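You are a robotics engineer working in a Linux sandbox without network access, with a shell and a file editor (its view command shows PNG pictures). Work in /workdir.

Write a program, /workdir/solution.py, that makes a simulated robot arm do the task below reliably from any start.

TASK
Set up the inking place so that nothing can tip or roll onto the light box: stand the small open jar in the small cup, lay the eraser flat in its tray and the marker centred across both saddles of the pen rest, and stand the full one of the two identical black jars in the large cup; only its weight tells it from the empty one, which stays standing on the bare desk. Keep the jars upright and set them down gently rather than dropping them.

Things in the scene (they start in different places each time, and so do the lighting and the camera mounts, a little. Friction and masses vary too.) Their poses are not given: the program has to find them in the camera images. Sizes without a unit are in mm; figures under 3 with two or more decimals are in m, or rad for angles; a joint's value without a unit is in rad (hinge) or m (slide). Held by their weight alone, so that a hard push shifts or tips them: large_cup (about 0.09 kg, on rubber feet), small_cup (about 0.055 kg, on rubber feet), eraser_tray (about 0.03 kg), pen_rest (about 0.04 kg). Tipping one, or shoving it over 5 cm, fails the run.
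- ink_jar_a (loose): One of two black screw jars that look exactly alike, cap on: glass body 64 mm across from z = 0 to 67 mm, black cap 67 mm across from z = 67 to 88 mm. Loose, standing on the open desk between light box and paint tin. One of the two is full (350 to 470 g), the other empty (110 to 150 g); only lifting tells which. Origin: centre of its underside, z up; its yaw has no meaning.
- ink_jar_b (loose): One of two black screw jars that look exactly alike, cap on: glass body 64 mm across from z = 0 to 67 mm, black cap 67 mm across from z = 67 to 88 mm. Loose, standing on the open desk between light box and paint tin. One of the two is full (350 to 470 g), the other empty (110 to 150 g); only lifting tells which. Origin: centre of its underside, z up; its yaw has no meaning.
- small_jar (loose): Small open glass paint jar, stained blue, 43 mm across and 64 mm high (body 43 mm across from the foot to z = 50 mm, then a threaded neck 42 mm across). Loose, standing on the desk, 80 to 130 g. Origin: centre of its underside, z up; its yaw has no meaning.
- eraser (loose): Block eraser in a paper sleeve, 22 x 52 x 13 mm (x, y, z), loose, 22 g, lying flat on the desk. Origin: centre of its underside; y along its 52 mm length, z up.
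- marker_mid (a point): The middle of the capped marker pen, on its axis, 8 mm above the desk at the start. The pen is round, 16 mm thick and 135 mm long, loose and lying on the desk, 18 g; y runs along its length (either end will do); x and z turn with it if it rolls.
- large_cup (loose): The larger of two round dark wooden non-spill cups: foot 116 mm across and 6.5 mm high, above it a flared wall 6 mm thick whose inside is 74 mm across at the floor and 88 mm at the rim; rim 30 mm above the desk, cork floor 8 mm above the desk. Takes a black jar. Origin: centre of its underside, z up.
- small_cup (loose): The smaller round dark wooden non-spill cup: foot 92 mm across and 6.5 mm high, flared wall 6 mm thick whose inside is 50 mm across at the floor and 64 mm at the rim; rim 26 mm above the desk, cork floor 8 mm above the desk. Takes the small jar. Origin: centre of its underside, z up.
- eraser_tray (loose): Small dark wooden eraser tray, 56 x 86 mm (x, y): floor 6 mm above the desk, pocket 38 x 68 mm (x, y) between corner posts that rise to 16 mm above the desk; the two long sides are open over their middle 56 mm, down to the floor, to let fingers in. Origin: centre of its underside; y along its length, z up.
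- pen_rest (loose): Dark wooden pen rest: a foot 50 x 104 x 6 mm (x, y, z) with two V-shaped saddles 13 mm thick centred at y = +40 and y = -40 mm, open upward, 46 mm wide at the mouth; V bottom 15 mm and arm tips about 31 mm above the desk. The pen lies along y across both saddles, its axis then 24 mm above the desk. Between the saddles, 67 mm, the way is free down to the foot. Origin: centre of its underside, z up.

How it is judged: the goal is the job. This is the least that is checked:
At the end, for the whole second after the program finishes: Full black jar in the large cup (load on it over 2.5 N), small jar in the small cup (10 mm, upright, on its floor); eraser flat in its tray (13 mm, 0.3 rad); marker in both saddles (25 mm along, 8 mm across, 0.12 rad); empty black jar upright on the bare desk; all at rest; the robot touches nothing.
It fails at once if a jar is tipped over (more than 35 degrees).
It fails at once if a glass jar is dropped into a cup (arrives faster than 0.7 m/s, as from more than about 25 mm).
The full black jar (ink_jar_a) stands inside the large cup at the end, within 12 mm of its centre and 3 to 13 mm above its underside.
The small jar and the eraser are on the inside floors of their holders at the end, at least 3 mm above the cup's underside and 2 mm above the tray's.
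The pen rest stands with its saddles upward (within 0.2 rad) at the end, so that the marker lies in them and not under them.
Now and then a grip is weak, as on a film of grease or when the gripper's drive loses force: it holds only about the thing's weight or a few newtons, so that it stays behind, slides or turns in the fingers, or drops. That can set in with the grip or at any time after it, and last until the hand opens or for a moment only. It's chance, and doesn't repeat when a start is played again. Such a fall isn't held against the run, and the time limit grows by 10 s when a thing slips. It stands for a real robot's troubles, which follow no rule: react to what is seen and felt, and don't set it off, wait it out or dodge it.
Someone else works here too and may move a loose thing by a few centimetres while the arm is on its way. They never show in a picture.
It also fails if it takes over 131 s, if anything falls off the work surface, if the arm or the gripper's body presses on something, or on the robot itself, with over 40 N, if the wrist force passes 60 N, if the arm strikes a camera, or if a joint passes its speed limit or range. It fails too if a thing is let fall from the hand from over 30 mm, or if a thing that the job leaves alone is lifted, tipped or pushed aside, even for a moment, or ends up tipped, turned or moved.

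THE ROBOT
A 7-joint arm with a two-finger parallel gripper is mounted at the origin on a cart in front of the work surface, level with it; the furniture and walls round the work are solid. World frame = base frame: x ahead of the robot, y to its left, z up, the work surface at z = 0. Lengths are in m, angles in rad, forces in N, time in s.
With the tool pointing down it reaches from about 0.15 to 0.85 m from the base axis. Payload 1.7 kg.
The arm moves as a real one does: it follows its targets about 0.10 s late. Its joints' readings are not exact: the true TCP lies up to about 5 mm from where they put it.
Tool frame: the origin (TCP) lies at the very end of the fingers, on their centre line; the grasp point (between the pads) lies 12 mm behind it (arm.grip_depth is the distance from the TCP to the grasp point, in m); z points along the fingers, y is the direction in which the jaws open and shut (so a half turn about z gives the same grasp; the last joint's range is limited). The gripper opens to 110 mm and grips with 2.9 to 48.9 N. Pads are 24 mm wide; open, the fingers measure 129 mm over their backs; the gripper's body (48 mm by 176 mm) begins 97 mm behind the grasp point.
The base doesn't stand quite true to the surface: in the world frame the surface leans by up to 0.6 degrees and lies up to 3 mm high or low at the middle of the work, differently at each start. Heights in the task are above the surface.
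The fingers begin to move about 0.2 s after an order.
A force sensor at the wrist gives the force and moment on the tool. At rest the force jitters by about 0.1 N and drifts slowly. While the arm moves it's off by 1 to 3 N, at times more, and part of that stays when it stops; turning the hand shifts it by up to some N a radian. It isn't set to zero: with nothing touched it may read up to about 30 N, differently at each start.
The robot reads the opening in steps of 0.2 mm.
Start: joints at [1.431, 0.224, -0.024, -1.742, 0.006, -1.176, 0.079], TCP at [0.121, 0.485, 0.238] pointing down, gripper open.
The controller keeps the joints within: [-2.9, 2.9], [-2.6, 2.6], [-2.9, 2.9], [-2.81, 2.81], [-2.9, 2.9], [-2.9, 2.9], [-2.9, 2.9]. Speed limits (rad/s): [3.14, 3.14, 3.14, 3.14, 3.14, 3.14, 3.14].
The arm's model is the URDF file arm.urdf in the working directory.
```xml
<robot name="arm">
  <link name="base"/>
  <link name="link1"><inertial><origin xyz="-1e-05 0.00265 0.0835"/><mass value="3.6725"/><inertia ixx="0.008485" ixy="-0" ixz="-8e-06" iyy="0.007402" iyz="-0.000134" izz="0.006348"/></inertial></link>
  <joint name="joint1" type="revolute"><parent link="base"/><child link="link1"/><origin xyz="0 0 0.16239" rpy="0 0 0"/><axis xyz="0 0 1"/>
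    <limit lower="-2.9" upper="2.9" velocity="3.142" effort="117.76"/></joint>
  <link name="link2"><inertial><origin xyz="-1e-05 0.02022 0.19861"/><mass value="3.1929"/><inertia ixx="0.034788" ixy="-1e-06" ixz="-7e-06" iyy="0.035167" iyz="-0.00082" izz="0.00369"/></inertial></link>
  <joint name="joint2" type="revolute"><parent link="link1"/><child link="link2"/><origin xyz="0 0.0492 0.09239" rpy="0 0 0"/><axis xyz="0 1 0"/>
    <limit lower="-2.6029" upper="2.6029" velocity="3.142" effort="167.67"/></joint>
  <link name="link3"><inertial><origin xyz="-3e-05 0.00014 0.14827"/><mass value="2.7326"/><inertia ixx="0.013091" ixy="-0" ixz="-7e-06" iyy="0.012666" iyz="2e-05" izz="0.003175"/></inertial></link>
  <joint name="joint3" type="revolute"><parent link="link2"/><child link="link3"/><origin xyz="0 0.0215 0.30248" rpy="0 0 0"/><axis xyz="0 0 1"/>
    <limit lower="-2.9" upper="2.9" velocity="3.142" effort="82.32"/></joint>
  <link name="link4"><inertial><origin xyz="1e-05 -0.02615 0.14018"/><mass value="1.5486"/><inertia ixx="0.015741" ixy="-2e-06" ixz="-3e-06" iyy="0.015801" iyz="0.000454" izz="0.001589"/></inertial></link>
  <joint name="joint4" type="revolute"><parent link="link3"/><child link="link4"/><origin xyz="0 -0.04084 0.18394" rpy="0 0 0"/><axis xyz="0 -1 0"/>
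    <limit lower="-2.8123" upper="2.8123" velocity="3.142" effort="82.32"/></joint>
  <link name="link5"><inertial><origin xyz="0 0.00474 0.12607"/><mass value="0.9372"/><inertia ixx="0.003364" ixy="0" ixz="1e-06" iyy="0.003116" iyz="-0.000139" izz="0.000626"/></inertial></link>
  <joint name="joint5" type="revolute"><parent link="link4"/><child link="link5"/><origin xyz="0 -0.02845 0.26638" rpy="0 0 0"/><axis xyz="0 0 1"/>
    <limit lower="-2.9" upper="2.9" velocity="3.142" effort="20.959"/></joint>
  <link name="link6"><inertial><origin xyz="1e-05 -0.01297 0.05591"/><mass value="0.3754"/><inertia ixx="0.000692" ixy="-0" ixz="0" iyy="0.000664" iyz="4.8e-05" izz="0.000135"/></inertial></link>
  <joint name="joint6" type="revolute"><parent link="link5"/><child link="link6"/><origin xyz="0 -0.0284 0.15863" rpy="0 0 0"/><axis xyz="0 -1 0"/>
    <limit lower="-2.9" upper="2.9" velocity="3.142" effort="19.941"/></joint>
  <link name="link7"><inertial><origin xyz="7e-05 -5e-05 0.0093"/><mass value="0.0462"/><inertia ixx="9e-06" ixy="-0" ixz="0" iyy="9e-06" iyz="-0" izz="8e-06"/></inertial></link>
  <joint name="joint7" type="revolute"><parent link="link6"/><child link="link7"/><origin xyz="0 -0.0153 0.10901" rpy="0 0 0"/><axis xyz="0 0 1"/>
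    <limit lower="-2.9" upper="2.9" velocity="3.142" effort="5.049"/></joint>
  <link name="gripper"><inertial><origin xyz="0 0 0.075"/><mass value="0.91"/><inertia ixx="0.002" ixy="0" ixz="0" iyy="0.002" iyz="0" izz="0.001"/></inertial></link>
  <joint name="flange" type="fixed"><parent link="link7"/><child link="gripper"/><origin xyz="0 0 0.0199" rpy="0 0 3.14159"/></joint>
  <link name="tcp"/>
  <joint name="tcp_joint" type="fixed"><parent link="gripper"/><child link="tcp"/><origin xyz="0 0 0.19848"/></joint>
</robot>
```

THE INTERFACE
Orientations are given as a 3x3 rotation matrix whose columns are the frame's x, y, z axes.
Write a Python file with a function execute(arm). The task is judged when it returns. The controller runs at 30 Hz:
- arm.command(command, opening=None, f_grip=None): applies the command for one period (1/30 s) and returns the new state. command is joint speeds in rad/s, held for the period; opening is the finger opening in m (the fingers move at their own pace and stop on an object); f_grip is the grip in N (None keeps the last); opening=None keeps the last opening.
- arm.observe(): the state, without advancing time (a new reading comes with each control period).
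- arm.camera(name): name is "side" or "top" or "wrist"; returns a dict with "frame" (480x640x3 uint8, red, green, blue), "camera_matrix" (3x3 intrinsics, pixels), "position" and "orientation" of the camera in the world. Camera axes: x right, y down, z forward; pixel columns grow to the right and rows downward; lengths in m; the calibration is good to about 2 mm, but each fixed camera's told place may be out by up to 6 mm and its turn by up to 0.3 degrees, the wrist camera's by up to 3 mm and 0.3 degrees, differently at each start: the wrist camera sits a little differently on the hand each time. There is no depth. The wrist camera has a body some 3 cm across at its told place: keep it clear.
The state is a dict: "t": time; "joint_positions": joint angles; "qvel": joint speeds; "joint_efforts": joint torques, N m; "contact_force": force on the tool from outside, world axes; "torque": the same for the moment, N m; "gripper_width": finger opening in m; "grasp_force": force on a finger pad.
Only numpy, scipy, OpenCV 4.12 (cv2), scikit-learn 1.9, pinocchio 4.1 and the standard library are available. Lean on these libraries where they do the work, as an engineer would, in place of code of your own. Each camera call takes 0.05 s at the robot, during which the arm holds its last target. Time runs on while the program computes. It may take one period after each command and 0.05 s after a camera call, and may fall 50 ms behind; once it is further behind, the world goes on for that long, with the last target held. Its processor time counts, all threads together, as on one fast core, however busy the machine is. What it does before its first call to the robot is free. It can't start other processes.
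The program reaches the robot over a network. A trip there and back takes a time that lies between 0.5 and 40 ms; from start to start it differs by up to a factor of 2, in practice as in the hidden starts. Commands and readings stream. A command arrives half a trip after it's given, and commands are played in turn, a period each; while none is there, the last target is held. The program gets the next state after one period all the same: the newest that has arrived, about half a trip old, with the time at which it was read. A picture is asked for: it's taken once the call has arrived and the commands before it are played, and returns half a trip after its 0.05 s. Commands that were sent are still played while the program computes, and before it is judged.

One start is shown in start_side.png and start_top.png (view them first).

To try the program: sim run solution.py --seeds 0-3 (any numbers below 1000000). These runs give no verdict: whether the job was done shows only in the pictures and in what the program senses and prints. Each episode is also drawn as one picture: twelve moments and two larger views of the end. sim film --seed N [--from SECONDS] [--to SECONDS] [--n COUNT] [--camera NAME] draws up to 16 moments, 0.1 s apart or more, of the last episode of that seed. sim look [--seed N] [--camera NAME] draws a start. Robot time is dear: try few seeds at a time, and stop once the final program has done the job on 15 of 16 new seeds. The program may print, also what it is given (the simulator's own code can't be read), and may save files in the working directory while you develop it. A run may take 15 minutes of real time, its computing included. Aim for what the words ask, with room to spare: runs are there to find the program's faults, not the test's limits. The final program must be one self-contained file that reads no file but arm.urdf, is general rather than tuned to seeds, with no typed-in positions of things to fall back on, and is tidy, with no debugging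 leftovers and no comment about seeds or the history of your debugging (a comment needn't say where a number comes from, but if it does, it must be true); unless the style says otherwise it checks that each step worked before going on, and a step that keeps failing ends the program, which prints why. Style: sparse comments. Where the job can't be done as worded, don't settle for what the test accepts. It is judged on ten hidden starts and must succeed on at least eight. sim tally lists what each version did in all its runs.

View /workdir/start_side.png

View /workdir/start_top.png

```bash
cd /workdir; ls -la; sim --help; cat arm.urdf | head -50; nproc; python -V
```

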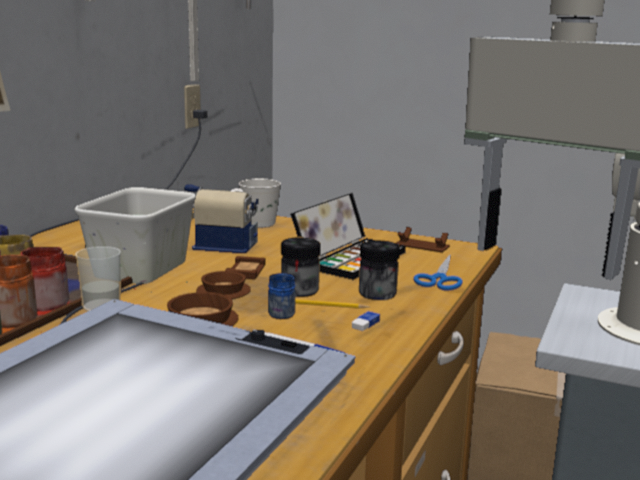

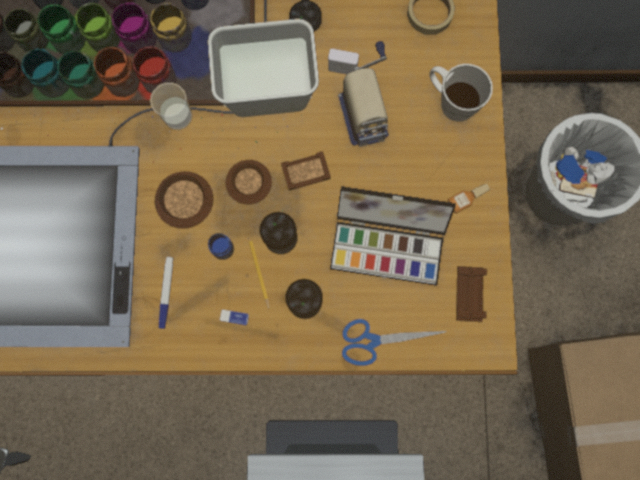

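```text
total 872
drwxr-xr-x  3 agent agent   4096 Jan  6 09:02 .
drwxr-xr-x 23 root  root    4096 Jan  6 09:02 ..
-rw-r--r--  1 agent agent   3458 Jan  1  1970 arm.urdf
drwxr-xr-x  2 agent agent   4096 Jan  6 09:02 pics
-rw-r--r--  1 agent agent 397895 Jan  1  1970 start_side.png
-rw-r--r--  1 agent agent 473891 Jan  1  1970 start_top.png
usage: sim [-h] {run,look,film,tally} ...

positional arguments:
  {run,look,film,tally}

options:
  -h, --help            show this help message and exit
<robot name="arm">
  <link name="base"/>
  <link name="link1"><inertial><origin xyz="-1e-05 0.00265 0.0835"/><mass value="3.6725"/><inertia ixx="0.008485" ixy="-0" ixz="-8e-06" iyy="0.007402" iyz="-0.000134" izz="0.006348"/></inertial></link>
  <joint name="joint1" type="revolute"><parent link="base"/><child link="link1"/><origin xyz="0 0 0.16239" rpy="0 0 0"/><axis xyz="0 0 1"/>
    <limit lower="-2.9" upper="2.9" velocity="3.142" effort="117.76"/></joint>
  <link name="link2"><inertial><origin xyz="-1e-05 0.02022 0.19861"/><mass value="3.1929"/><inertia ixx="0.034788" ixy="-1e-06" ixz="-7e-06" iyy="0.035167" iyz="-0.00082" izz="0.00369"/></inertial></link>
  <joint name="joint2" type="revolute"><parent link="link1"/><child link="link2"/><origin xyz="0 0.0492 0.09239" rpy="0 0 0"/><axis xyz="0 1 0"/>
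    <limit lower="-2.6029" upper="2.6029" velocity="3.142" effort="167.67"/></joint>
  <link name="link3"><inertial><origin xyz="-3e-05 0.00014 0.14827"/><mass value="2.7326"/><inertia ixx="0.013091" ixy="-0" ixz="-7e-06" iyy="0.012666" iyz="2e-05" izz="0.003175"/></inertial></link>
  <joint name="joint3" type="revolute"><parent link="link2"/><child link="link3"/><origin xyz="0 0.0215 0.30248" rpy="0 0 0"/><axis xyz="0 0 1"/>
    <limit lower="-2.9" upper="2.9" velocity="3.142" effort="82.32"/></joint>
  <link name="link4"><inertial><origin xyz="1e-05 -0.02615 0.14018"/><mass value="1.5486"/><inertia ixx="0.015741" ixy="-2e-06" ixz="-3e-06" iyy="0.015801" iyz="0.000454" izz="0.001589"/></inertial></link>
  <joint name="joint4" type="revolute"><parent link="link3"/><child link="link4"/><origin xyz="0 -0.04084 0.18394" rpy="0 0 0"/><axis xyz="0 -1 0"/>
    <limit lower="-2.8123" upper="2.8123" velocity="3.142" effort="82.32"/></joint>
  <link name="link5"><inertial><origin xyz="0 0.00474 0.12607"/><mass value="0.9372"/><inertia ixx="0.003364" ixy="0" ixz="1e-06" iyy="0.003116" iyz="-0.000139" izz="0.000626"/></inertial></link>
  <joint name="joint5" type="revolute"><parent link="link4"/><child link="link5"/><origin xyz="0 -0.02845 0.26638" rpy="0 0 0"/><axis xyz="0 0 1"/>
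    <limit lower="-2.9" upper="2.9" velocity="3.142" effort="20.959"/></joint>
  <link name="link6"><inertial><origin xyz="1e-05 -0.01297 0.05591"/><mass value="0.3754"/><inertia ixx="0.000692" ixy="-0" ixz="0" iyy="0.000664" iyz="4.8e-05" izz="0.000135"/></inertial></link>
  <joint name="joint6" type="revolute"><parent link="link5"/><child link="link6"/><origin xyz="0 -0.0284 0.15863" rpy="0 0 0"/><axis xyz="0 -1 0"/>
    <limit lower="-2.9" upper="2.9" velocity="3.142" effort="19.941"/></joint>
  <link name="link7"><inertial><origin xyz="7e-05 -5e-05 0.0093"/><mass value="0.0462"/><inertia ixx="9e-06" ixy="-0" ixz="0" iyy="9e-06" iyz="-0" izz="8e-06"/></inertial></link>
  <joint name="joint7" type="revolute"><parent link="link6"/><child link="link7"/><origin xyz="0 -0.0153 0.10901" rpy="0 0 0"/><axis xyz="0 0 1"/>
    <limit lower="-2.9" upper="2.9" velocity="3.142" effort="5.049"/></joint>
  <link name="gripper"><inertial><origin xyz="0 0 0.075"/><mass value="0.91"/><inertia ixx="0.002" ixy="0" ixz="0" iyy="0.002" iyz="0" izz="0.001"/></inertial></link>
  <joint name="flange" type="fixed"><parent link="link7"/><child link="gripper"/><origin xyz="0 0 0.0199" rpy="0 0 3.14159"/></joint>
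  <link name="tcp"/>
  <joint name="tcp_joint" type="fixed"><parent link="gripper"/><child link="tcp"/><origin xyz="0 0 0.19848"/></joint>
</robot>4
Python 3.13.15
```

```bash
cd /workdir; for c in run look film tally; do sim $c --help; done; ls pics; for s in 1 2 3 4 5 6 7 8 9 10 11 12; do sim look --seed $s --camera top; done; sim look --seed 1 --camera wrist; python -c "import cv2,pinocchio,scipy,sklearn;print('ok')"; python -c "import matplotlib"
```

```text
usage: sim run [-h] [--seeds SEEDS] [--film] program

positional arguments:
  program

options:
  -h, --help     show this help message and exit
  --seeds SEEDS
  --film
usage: sim look [-h] [--seed SEED] [--camera CAMERA]

options:
  -h, --help       show this help message and exit
  --seed SEED
  --camera CAMERA
usage: sim film [-h] [--seed SEED] [--from START] [--to STOP] [--n N]
                [--camera CAMERA]

options:
  -h, --help       show this help message and exit
  --seed SEED
  --from START
  --to STOP
  --n N
  --camera CAMERA
usage: sim tally [-h] [program]

positional arguments:
  program

options:
  -h, --help  show this help message and exit
picture: /workdir/pics/look_1.png
picture: /workdir/pics/look_2.png
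picture: /workdir/pics/look_3.png
picture: /workdir/pics/look_4.png
picture: /workdir/pics/look_5.png
picture: /workdir/pics/look_6.png
picture: /workdir/pics/look_7.png
picture: /workdir/pics/look_8.png
picture: /workdir/pics/look_9.png
picture: /workdir/pics/look_10.png
picture: /workdir/pics/look_11.png
picture: /workdir/pics/look_12.png
picture: /workdir/pics/look_13.png
ok
Traceback (most recent call last):
  File "<string>", line 1, in <module>
    import matplotlib
ModuleNotFoundError: No module named 'matplotlib'
```

```bash
cd /workdir; python -c "
import cv2,numpy as np
ims=[cv2.imread(f'pics/look_{i}.png') for i in range(1,13)]
print(ims[0].shape)
for k in range(2):
  a=ims[6*k:6*k+6]
  cv2.imwrite(f'm{k}.png',np.vstack([np.hstack(a[:3]),np.hstack(a[3:])]))
"
```

View /workdir/m0.png

View /workdir/m1.png

View /workdir/pics/look_13.png

```text
(480, 640, 3)
```

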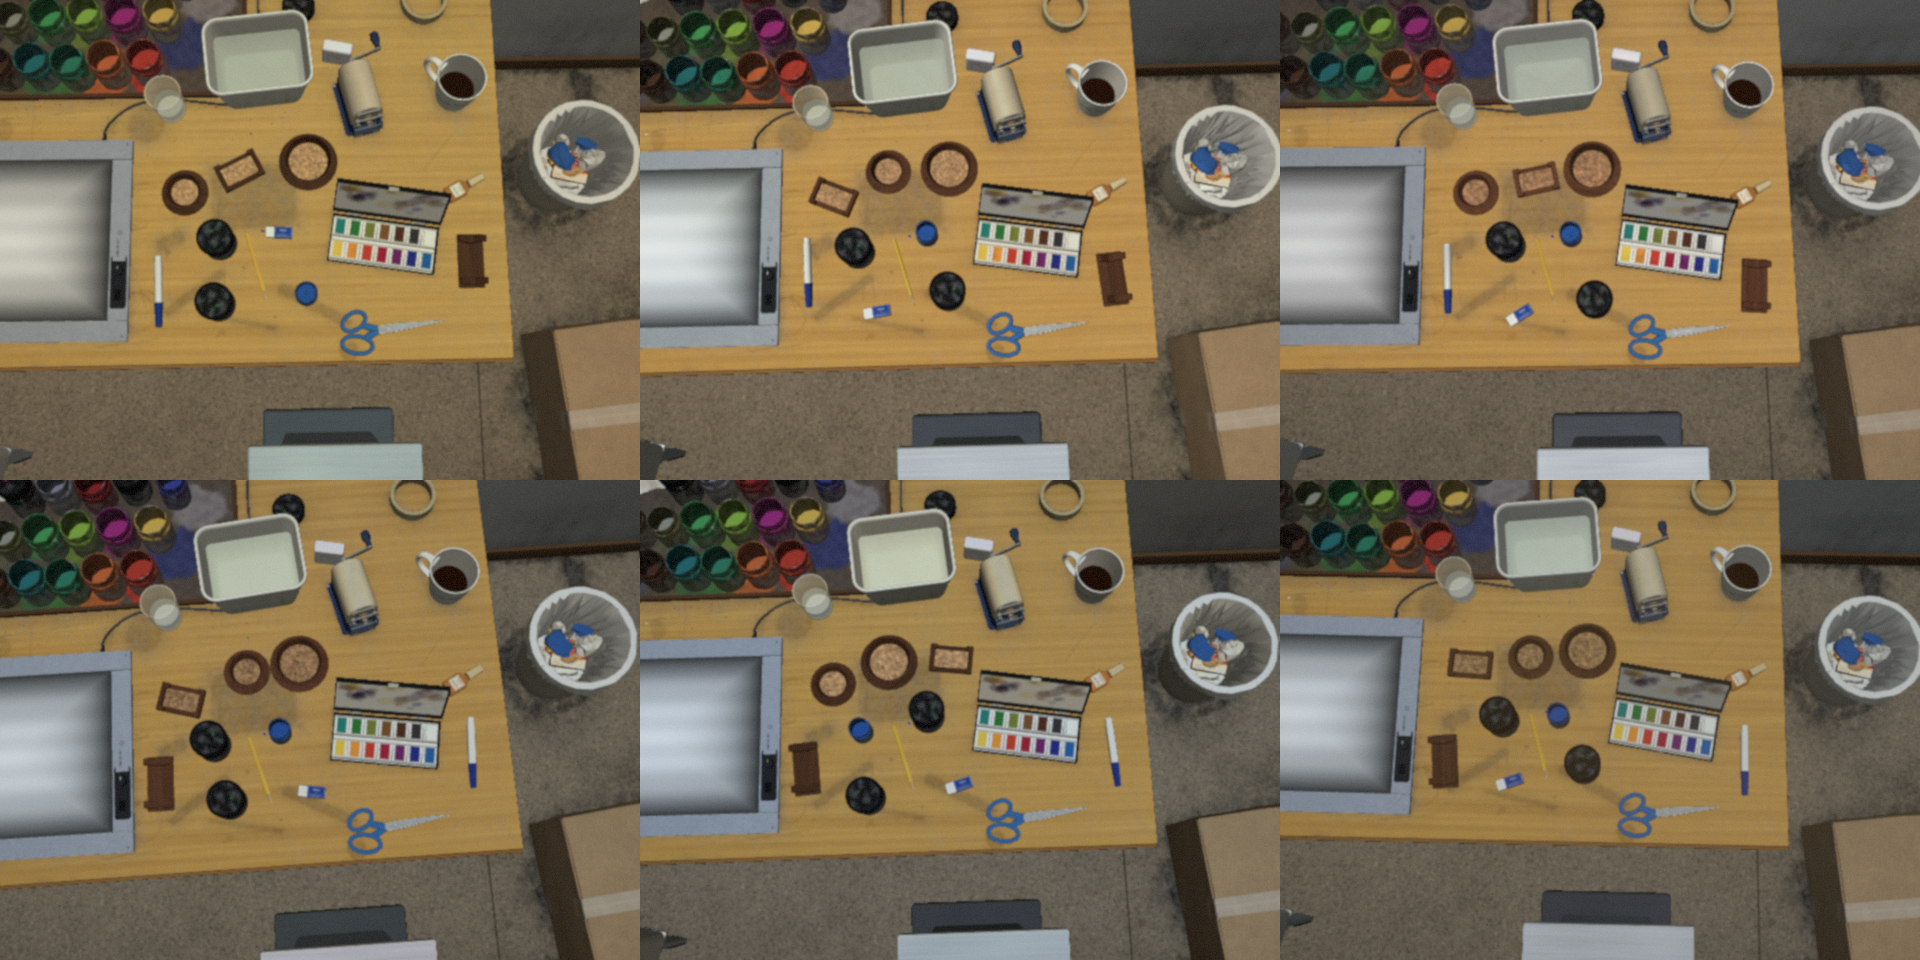

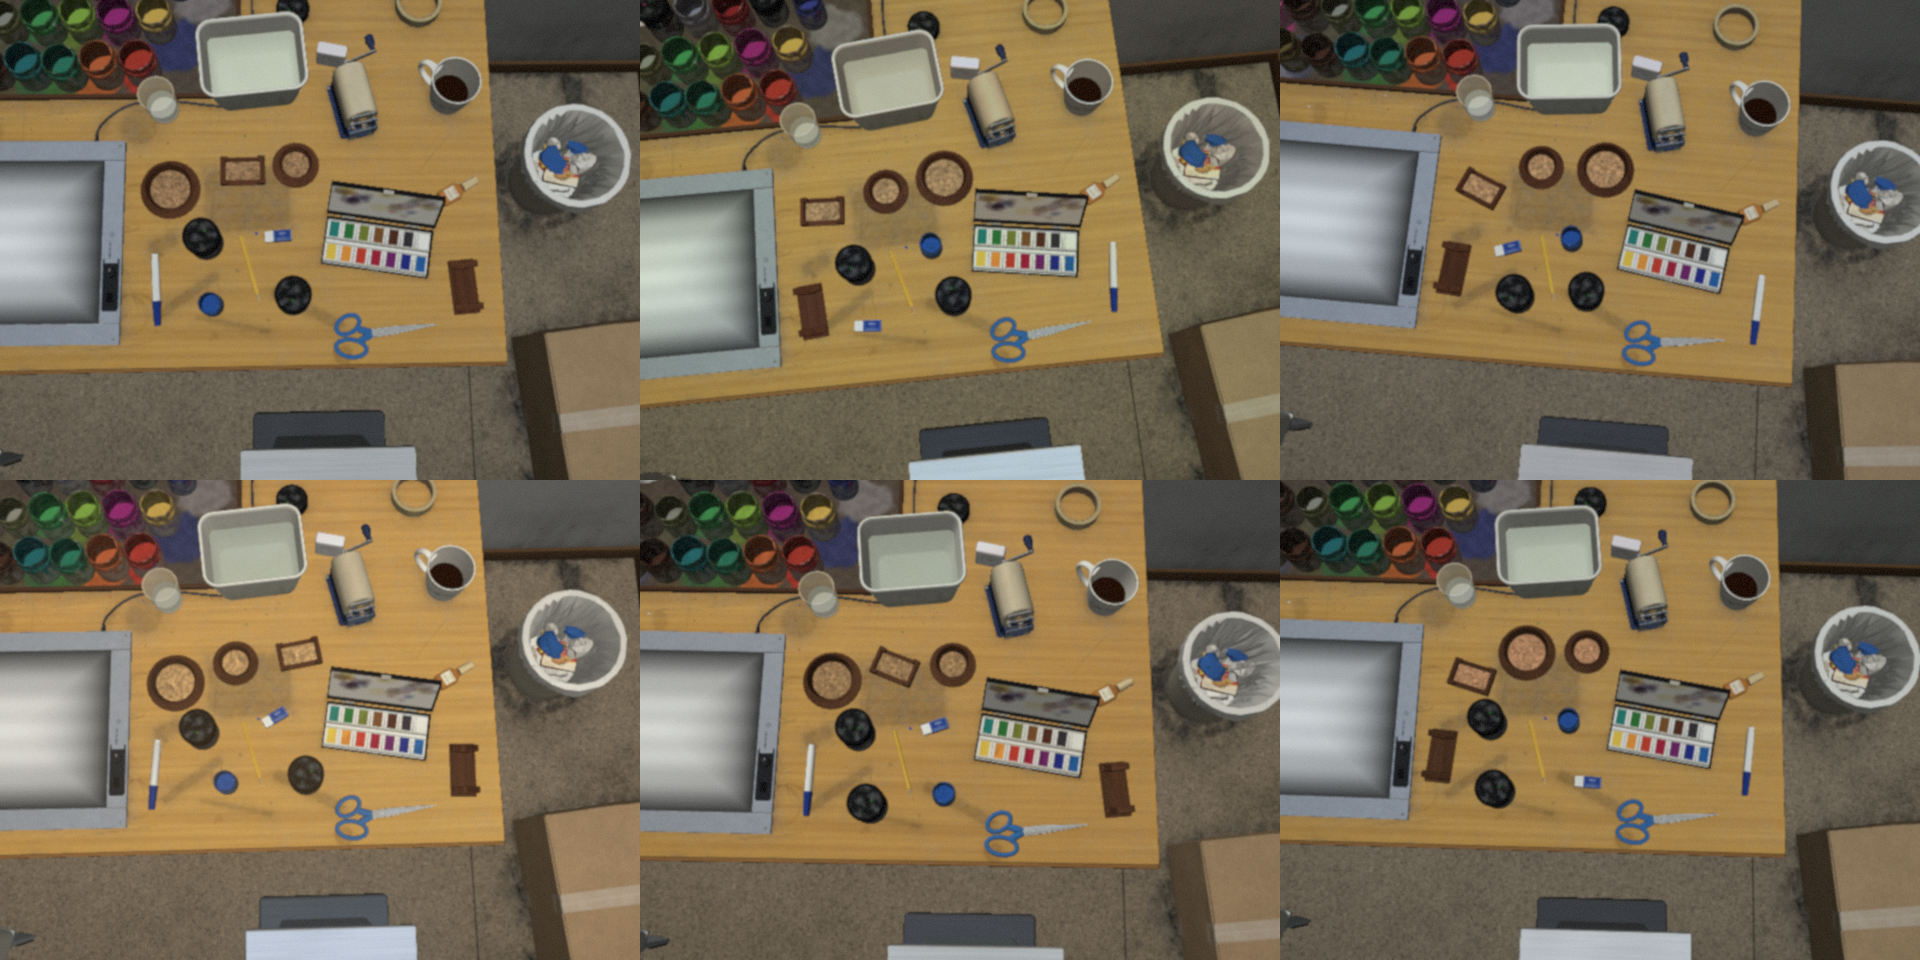

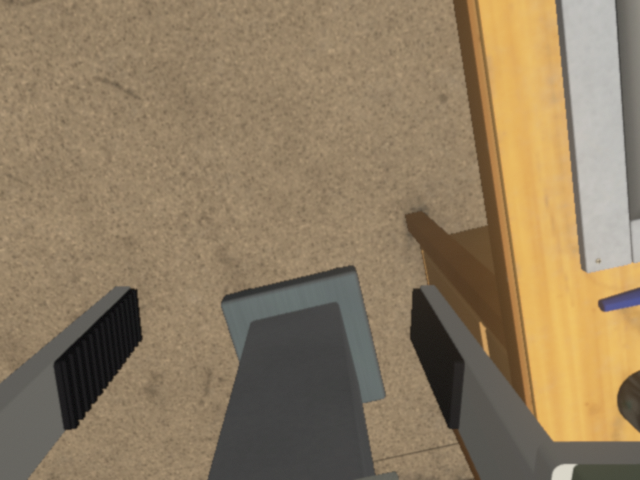

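```bash
cd /workdir; mkdir -p d; cat > probe.py <<'E'
import numpy as np, pickle, pinocchio as pin, time, os
def execute(arm):
    np.set_printoptions(precision=4,suppress=True)
    m=pin.buildModelFromUrdf('arm.urdf'); d=m.createData(); f=m.getFrameId('tcp')
    s=arm.observe(); print(s, arm.grip_depth, [a for a in dir(arm) if a[0]!='_'])
    pin.framesForwardKinematics(m,d,np.array(s['joint_positions'])); T=d.oMf[f]; print(T)
    out={}
    for n in ('top','side','wrist'):
        c=arm.camera(n); out[n]=c
        print(n,c['camera_matrix'],c['position'],c['orientation'],arm.observe()['t'],c.keys())
    print(T.rotation.T@(c['position']-T.translation), T.rotation.T@c['orientation'])
    pickle.dump(out,open('d/probe_%d.pkl'%int(time.time()*1000),'wb'))
E
sim run probe.py --seeds 0; ls d
```

```text
seed 0: ran (1.47 s)
  peaks (forces smoothed over 0.04 s; joint_speed as a share of its limit): {'wrist_N': 0.02, 'joint_speed': 0.0}
  printed:
    {'t': 0.0, 'joint_positions': array([ 1.4307,  0.2243, -0.0238, -1.743 ,  0.0058, -1.1758,  0.0792]), 'qvel': array([-0.0021, -0.0008, -0.0018, -0.0002,  0.001 ,  0.0037,  0.0005]), 'joint_efforts': array([ -0.0481, -18.7941,  -0.7651,  10.3679,  -0.4778,   0.0084,
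             0.0431]), 'contact_force': array([  5.9588,  11.5562, -19.3633]), 'torque': array([ 0.3022, -0.3674, -0.1281]), 'grasp_force': 0.0, 'gripper_width': 0.110351} 0.0115 ['MotionError', 'camera', 'command', 'grip_depth', 'observe']
      R =
        0.242356     0.970187 -0.000277196
        0.970187    -0.242356  -0.00134295
      -0.0013701  5.65408e-05    -0.999999
      p = 0.121092 0.484776 0.237897
    
    top [[698.9257   0.     318.4164]
     [  0.     698.9257 235.4179]
     [  0.       0.       1.    ]] [0.3038 0.0418 1.3323] [[ 0.0026 -0.9806  0.1961]
     [-1.     -0.0019  0.0035]
     [-0.0031 -0.1961 -0.9806]] 0.0583 dict_keys(['frame', 'camera_matrix', 'position', 'orientation'])
    side [[742.6253   0.     320.3378]
     [  0.     742.6253 245.0918]
     [  0.       0.       1.    ]] [0.0131 1.1781 0.4405] [[-0.9117 -0.1085  0.3963]
     [-0.4105  0.2794 -0.868 ]
     [-0.0165 -0.954  -0.2992]] 0.1083 dict_keys(['frame', 'camera_matrix', 'position', 'orientation'])
    wrist [[471.0669   0.     313.3035]
     [  0.     471.0669 238.7358]
     [  0.       0.       1.    ]] [0.1542 0.5578 0.4159] [[ 0.9697 -0.2353 -0.0658]
     [-0.2443 -0.9352 -0.2564]
     [-0.0012  0.2647 -0.9643]] 0.1667 dict_keys(['frame', 'camera_matrix', 'position', 'orientation'])
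    [ 0.0787  0.0144 -0.1781] [[-0.002  -0.9647 -0.2634]
     [ 1.     -0.0016 -0.0017]
     [ 0.0012 -0.2634  0.9647]]
1 run
probe_1799226341276.pkl
```

```bash
cd /workdir; cat > v.py <<'E'
import pickle,glob,cv2,numpy as np
o=pickle.load(open(glob.glob('d/probe_*')[0],'rb'))
c=o['top']
def rect(c,z,x0=0.2,x1=0.9,y0=-0.45,y1=0.5,res=0.0007):
    X,Y=np.meshgrid(np.arange(x1,x0,-res),np.arange(y1,y0,-res),indexing='ij')
    P=np.stack([X,Y,0*X+z],-1)-c['position']; p=P@c['orientation']@c['camera_matrix'].T
    im=cv2.remap(c['frame'],(p[...,0]/p[...,2]).astype('f'),(p[...,1]/p[...,2]).astype('f'),cv2.INTER_CUBIC)
    for x in np.arange(0.2,0.9,0.1):
        r=int((x1-x)/res); cv2.line(im,(0,r),(2000,r),(255,255,255),1); cv2.putText(im,'%.1f'%x,(0,r),0,.5,(255,0,0))
    for y in np.arange(-.4,.5,0.1):
        r=int((y1-y)/res); cv2.line(im,(r,0),(r,2000),(255,255,255),1); cv2.putText(im,'%.1f'%y,(r,15),0,.5,(255,0,0))
    return im
cv2.imwrite('t.png',rect(c,0)[...,::-1])
E
python v.py
```

View /workdir/t.png

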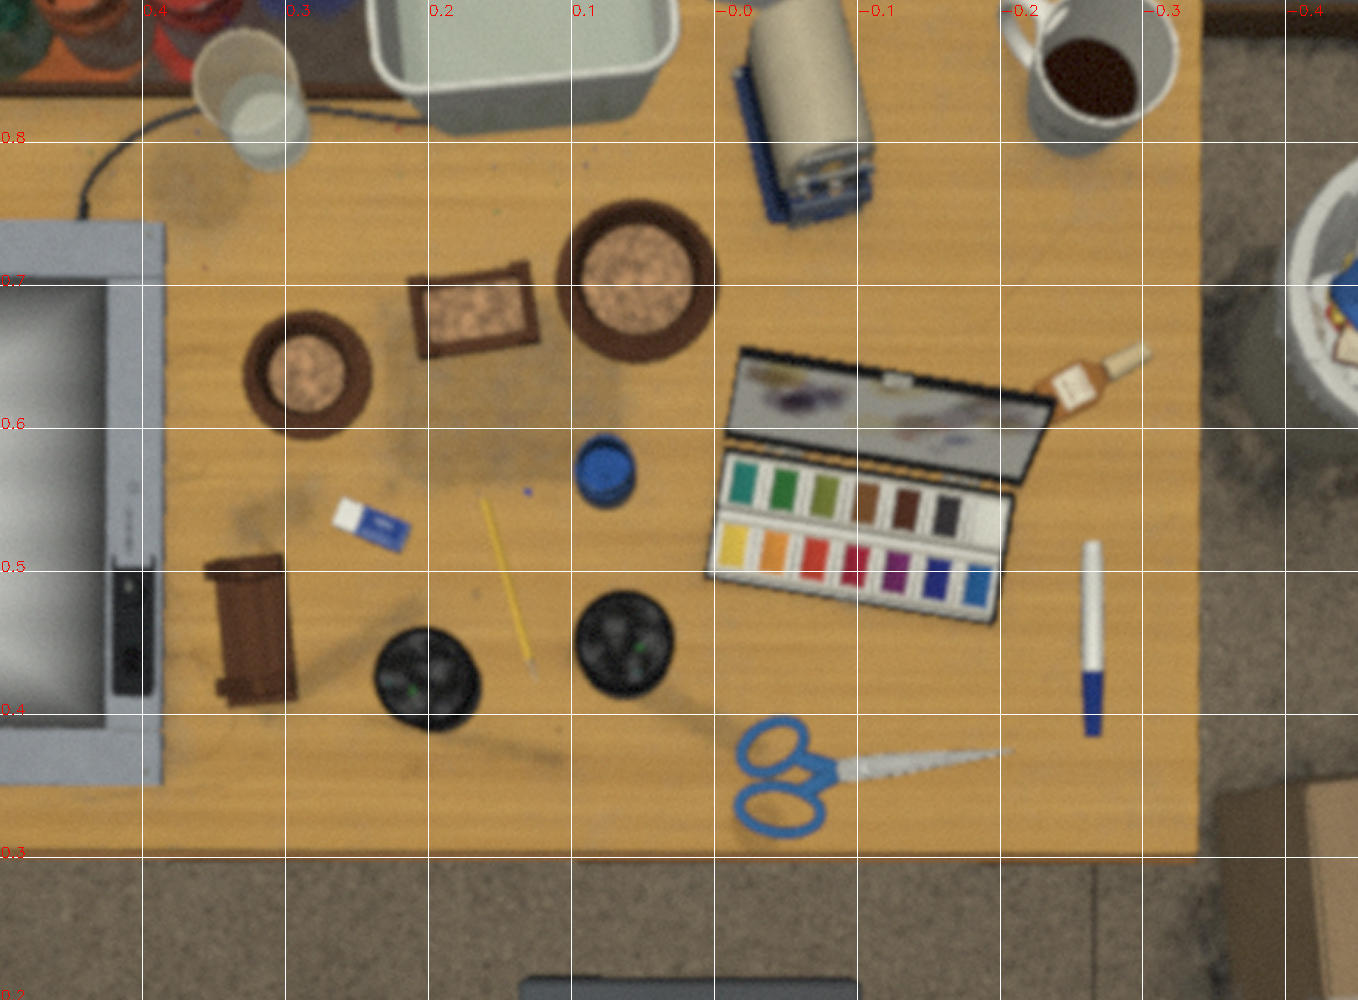

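```bash
cd /workdir; cat > probe2.py <<'E'
import numpy as np, pickle, pinocchio as pin, time, os
DT=1/30
def R_of(yaw):
    c,s=np.cos(yaw),np.sin(yaw); return np.array([[c,s,0],[s,-c,0],[0,0,-1.]])
class Rob:
    def __init__(s,arm):
        s.arm=arm; s.m=pin.buildModelFromUrdf('arm.urdf'); s.d=s.m.createData(); s.f=s.m.getFrameId('tcp')
        s.s=arm.observe(); s.q=np.array(s.s['joint_positions']); T=s.fk(s.q); s.p=T.translation.copy(); s.yaw=np.arctan2(T.rotation[1,0],T.rotation[0,0]); s.log=[]; s.tag=''; s.pics=[]
    def fk(s,q):
        pin.framesForwardKinematics(s.m,s.d,q); return s.d.oMf[s.f].copy()
    def step(s,p=None,yaw=None,**k):
        if p is not None: s.p=np.array(p,float)
        if yaw is not None: s.yaw=yaw
        q=s.q.copy(); R=R_of(s.yaw)
        for i in range(3):
            T=s.fk(q); e=np.r_[s.p-T.translation,pin.log3(R@T.rotation.T),-0.1*q[2]]
            J=np.vstack([pin.computeFrameJacobian(s.m,s.d,q,s.f,pin.LOCAL_WORLD_ALIGNED),np.eye(7)[2]])
            q+=np.linalg.solve(J.T@J+1e-6*np.eye(7),J.T@e)
        v=(q-s.q)/DT; v/=max(1,np.abs(v).max()/2.5); s.q+=v*DT
        s.s=s.arm.command(v,**k); s.log.append(dict(s.s,tag=s.tag,pc=s.p.copy(),pm=s.fk(np.array(s.s['joint_positions'])).translation,qc=s.q.copy()))
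    def move(s,p,yaw=None,v=0.4):
        p=np.array(p,float); yaw=s.yaw if yaw is None else yaw; p0,y0=s.p.copy(),s.yaw; D=np.linalg.norm(p-p0)
        T=max(1.875*D/v,1.875*abs(yaw-y0)/2,np.sqrt(5.8*D/1.5),.1); n=int(np.ceil(T/DT))
        for i in range(1,n+1):
            u=i/n; u=u**3*(10-15*u+6*u*u); s.step(p0+u*(p-p0),y0+u*(yaw-y0))
    def wait(s,t,**k):
        for i in range(int(round(t/DT))): s.step(**k)
    def pic(s,n='wrist'):
        c=s.arm.camera(n); T=s.fk(np.array(s.s['joint_positions'])); s.pics.append(dict(c,name=n,tag=s.tag,p=T.translation,R=T.rotation,w=s.s['gripper_width']))
def execute(arm):
    np.set_printoptions(precision=4,suppress=True)
    r=Rob(arm); r.pic('top'); r.pic('side')
    O=dict(rest=(.458,.322),eraser=(.532,.24),ja=(.42,.195),jb=(.445,.062),sj=(.563,.075),sc=(.635,.283),tray=(.682,.167),lc=(.70,.054),pen=(.453,-.265))
    for k,(x,y) in O.items():
        r.tag=k; r.move((x-.02,y,.13),0); r.wait(.3); r.pic()
        if k in('sc','eraser'):
            r.move((x,y,.13),np.pi/2);r.wait(.3);r.pic();r.move((x,y,.13),-np.pi/2);r.wait(.3);r.pic()
    r.tag='touch'; r.move((.40,-.1,.13),0); r.wait(1,opening=.03); r.move((.43,-.1,.02),0); r.wait(.4); r.pic(); f0=r.s['contact_force'][2]
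    while r.s['contact_force'][2]-f0<5 and r.p[2]>-.012: r.step(r.p-[0,0,.02*DT])
    r.wait(.5); r.pic()
    r.tag='x'; r.move((.43,-.1,.13)); r.wait(.1,opening=.11)
    for k in('ja','jb'):
        x,y=O[k]; r.move((x,y,.13),np.pi/2); r.wait(.3); r.pic(); r.move((x,y,.045)); r.tag=k+'0'; r.wait(.8); r.pic()
        r.tag=k+'g'; r.wait(1.5,opening=0,f_grip=25); r.pic(); r.tag=k+'l'; r.move((x,y,.057),v=.04); r.wait(1); r.pic()
        r.tag=k+'h'; r.move((x,y,.15)); r.wait(.8); r.pic();r.pic('top'); r.pic('side');r.move((x,y,.057)); r.wait(.6); r.tag=k+'d'; r.move((x,y,.045),v=.04); r.wait(.5); r.tag=k+'o'; r.wait(1,opening=.11); r.tag='x'; r.move((x,y,.13))
    pickle.dump((r.log,r.pics),open('d/p2.pkl','wb'))
E
sim run probe2.py --seeds 0; cat > v.py <<'E'
import pickle,cv2,numpy as np
np.set_printoptions(precision=4,suppress=True,linewidth=200)
L,P=pickle.load(open('d/p2.pkl','rb'))
W=[p for p in P if p['name']=='wrist']
for p in W: print(p['tag'],p['p'],p['R'].T@(p['position']-p['p']),(p['R'].T@p['orientation'])[:,2],p['w'])
ims=[p['frame'][...,::-1] for p in W]; ims+=[0*ims[0]]*9
for k in range((len(W)+8)//9):
  a=ims[9*k:9*k+9]; cv2.imwrite(f'm{k}.png',np.vstack([np.hstack(a[3*i:3*i+3]) for i in range(3)]))
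E
python v.py
```

```text
seed 0: ran (53.98 s)
  peaks (forces smoothed over 0.04 s; joint_speed as a share of its limit): {'wrist_N': 31.57, 'joint_speed': 0.68}
seed 0 drawn, picture: /workdir/pics/film_2_0.png
1 run
rest [0.4382 0.3223 0.1309] [ 0.0787  0.0144 -0.1781] [-0.2634 -0.0017  0.9647] 0.110351
eraser [0.5122 0.2404 0.1303] [ 0.0787  0.0144 -0.1781] [-0.2634 -0.0017  0.9647] 0.110351
eraser [0.5323 0.2404 0.1308] [ 0.0787  0.0144 -0.1781] [-0.2634 -0.0018  0.9647] 0.110351
eraser [0.5324 0.24   0.1306] [ 0.0787  0.0144 -0.1781] [-0.2634 -0.0017  0.9647] 0.110351
ja [0.4007 0.195  0.1304] [ 0.0787  0.0144 -0.1781] [-0.2634 -0.0017  0.9647] 0.110351
jb [0.425  0.062  0.1306] [ 0.0787  0.0144 -0.1781] [-0.2634 -0.0017  0.9647] 0.110351
sj [0.5431 0.0753 0.1302] [ 0.0787  0.0144 -0.1781] [-0.2634 -0.0018  0.9647] 0.110351
sc [0.6147 0.2837 0.1304] [ 0.0787  0.0144 -0.1781] [-0.2634 -0.0017  0.9647] 0.110351
sc [0.6353 0.2833 0.1309] [ 0.0787  0.0144 -0.1781] [-0.2634 -0.0017  0.9647] 0.110351
sc [0.6355 0.283  0.1308] [ 0.0787  0.0144 -0.1781] [-0.2634 -0.0017  0.9647] 0.110351
tray [0.6625 0.1669 0.1305] [ 0.0787  0.0144 -0.1781] [-0.2634 -0.0017  0.9647] 0.110351
lc [0.6803 0.0536 0.1309] [ 0.0787  0.0144 -0.1781] [-0.2634 -0.0017  0.9647] 0.110351
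pen [ 0.4336 -0.2649  0.1306] [ 0.0787  0.0144 -0.1781] [-0.2634 -0.0017  0.9647] 0.110351
touch [ 0.4304 -0.1002  0.0207] [ 0.0787  0.0144 -0.1781] [-0.2634 -0.0017  0.9647] 0.029992
touch [ 0.4307 -0.1001  0.0034] [ 0.0787  0.0144 -0.1781] [-0.2634 -0.0017  0.9647] 0.029992
x [0.4202 0.1952 0.1306] [ 0.0787  0.0144 -0.1781] [-0.2634 -0.0017  0.9647] 0.110025
ja0 [0.4205 0.1953 0.0456] [ 0.0787  0.0144 -0.1781] [-0.2634 -0.0017  0.9647] 0.110025
jag [0.4205 0.1953 0.0455] [ 0.0787  0.0144 -0.1781] [-0.2634 -0.0017  0.9647] 0.064874
jal [0.4206 0.1952 0.0577] [ 0.0787  0.0144 -0.1781] [-0.2634 -0.0017  0.9647] 0.064874
jah [0.4204 0.1951 0.1504] [ 0.0787  0.0144 -0.1781] [-0.2634 -0.0017  0.9647] 0.064874
x [0.4448 0.0624 0.1299] [ 0.0787  0.0144 -0.1781] [-0.2634 -0.0017  0.9647] 0.110025
jb0 [0.4456 0.0622 0.0456] [ 0.0787  0.0144 -0.1781] [-0.2634 -0.0017  0.9647] 0.110025
jbg [0.4455 0.0622 0.0455] [ 0.0787  0.0144 -0.1781] [-0.2634 -0.0017  0.9647] 0.064222
jbl [0.4456 0.062  0.0575] [ 0.0787  0.0144 -0.1781] [-0.2634 -0.0017  0.9647] 0.064222
jbh [0.4454 0.062  0.1504] [ 0.0787  0.0144 -0.1781] [-0.2634 -0.0017  0.9647] 0.064222
```

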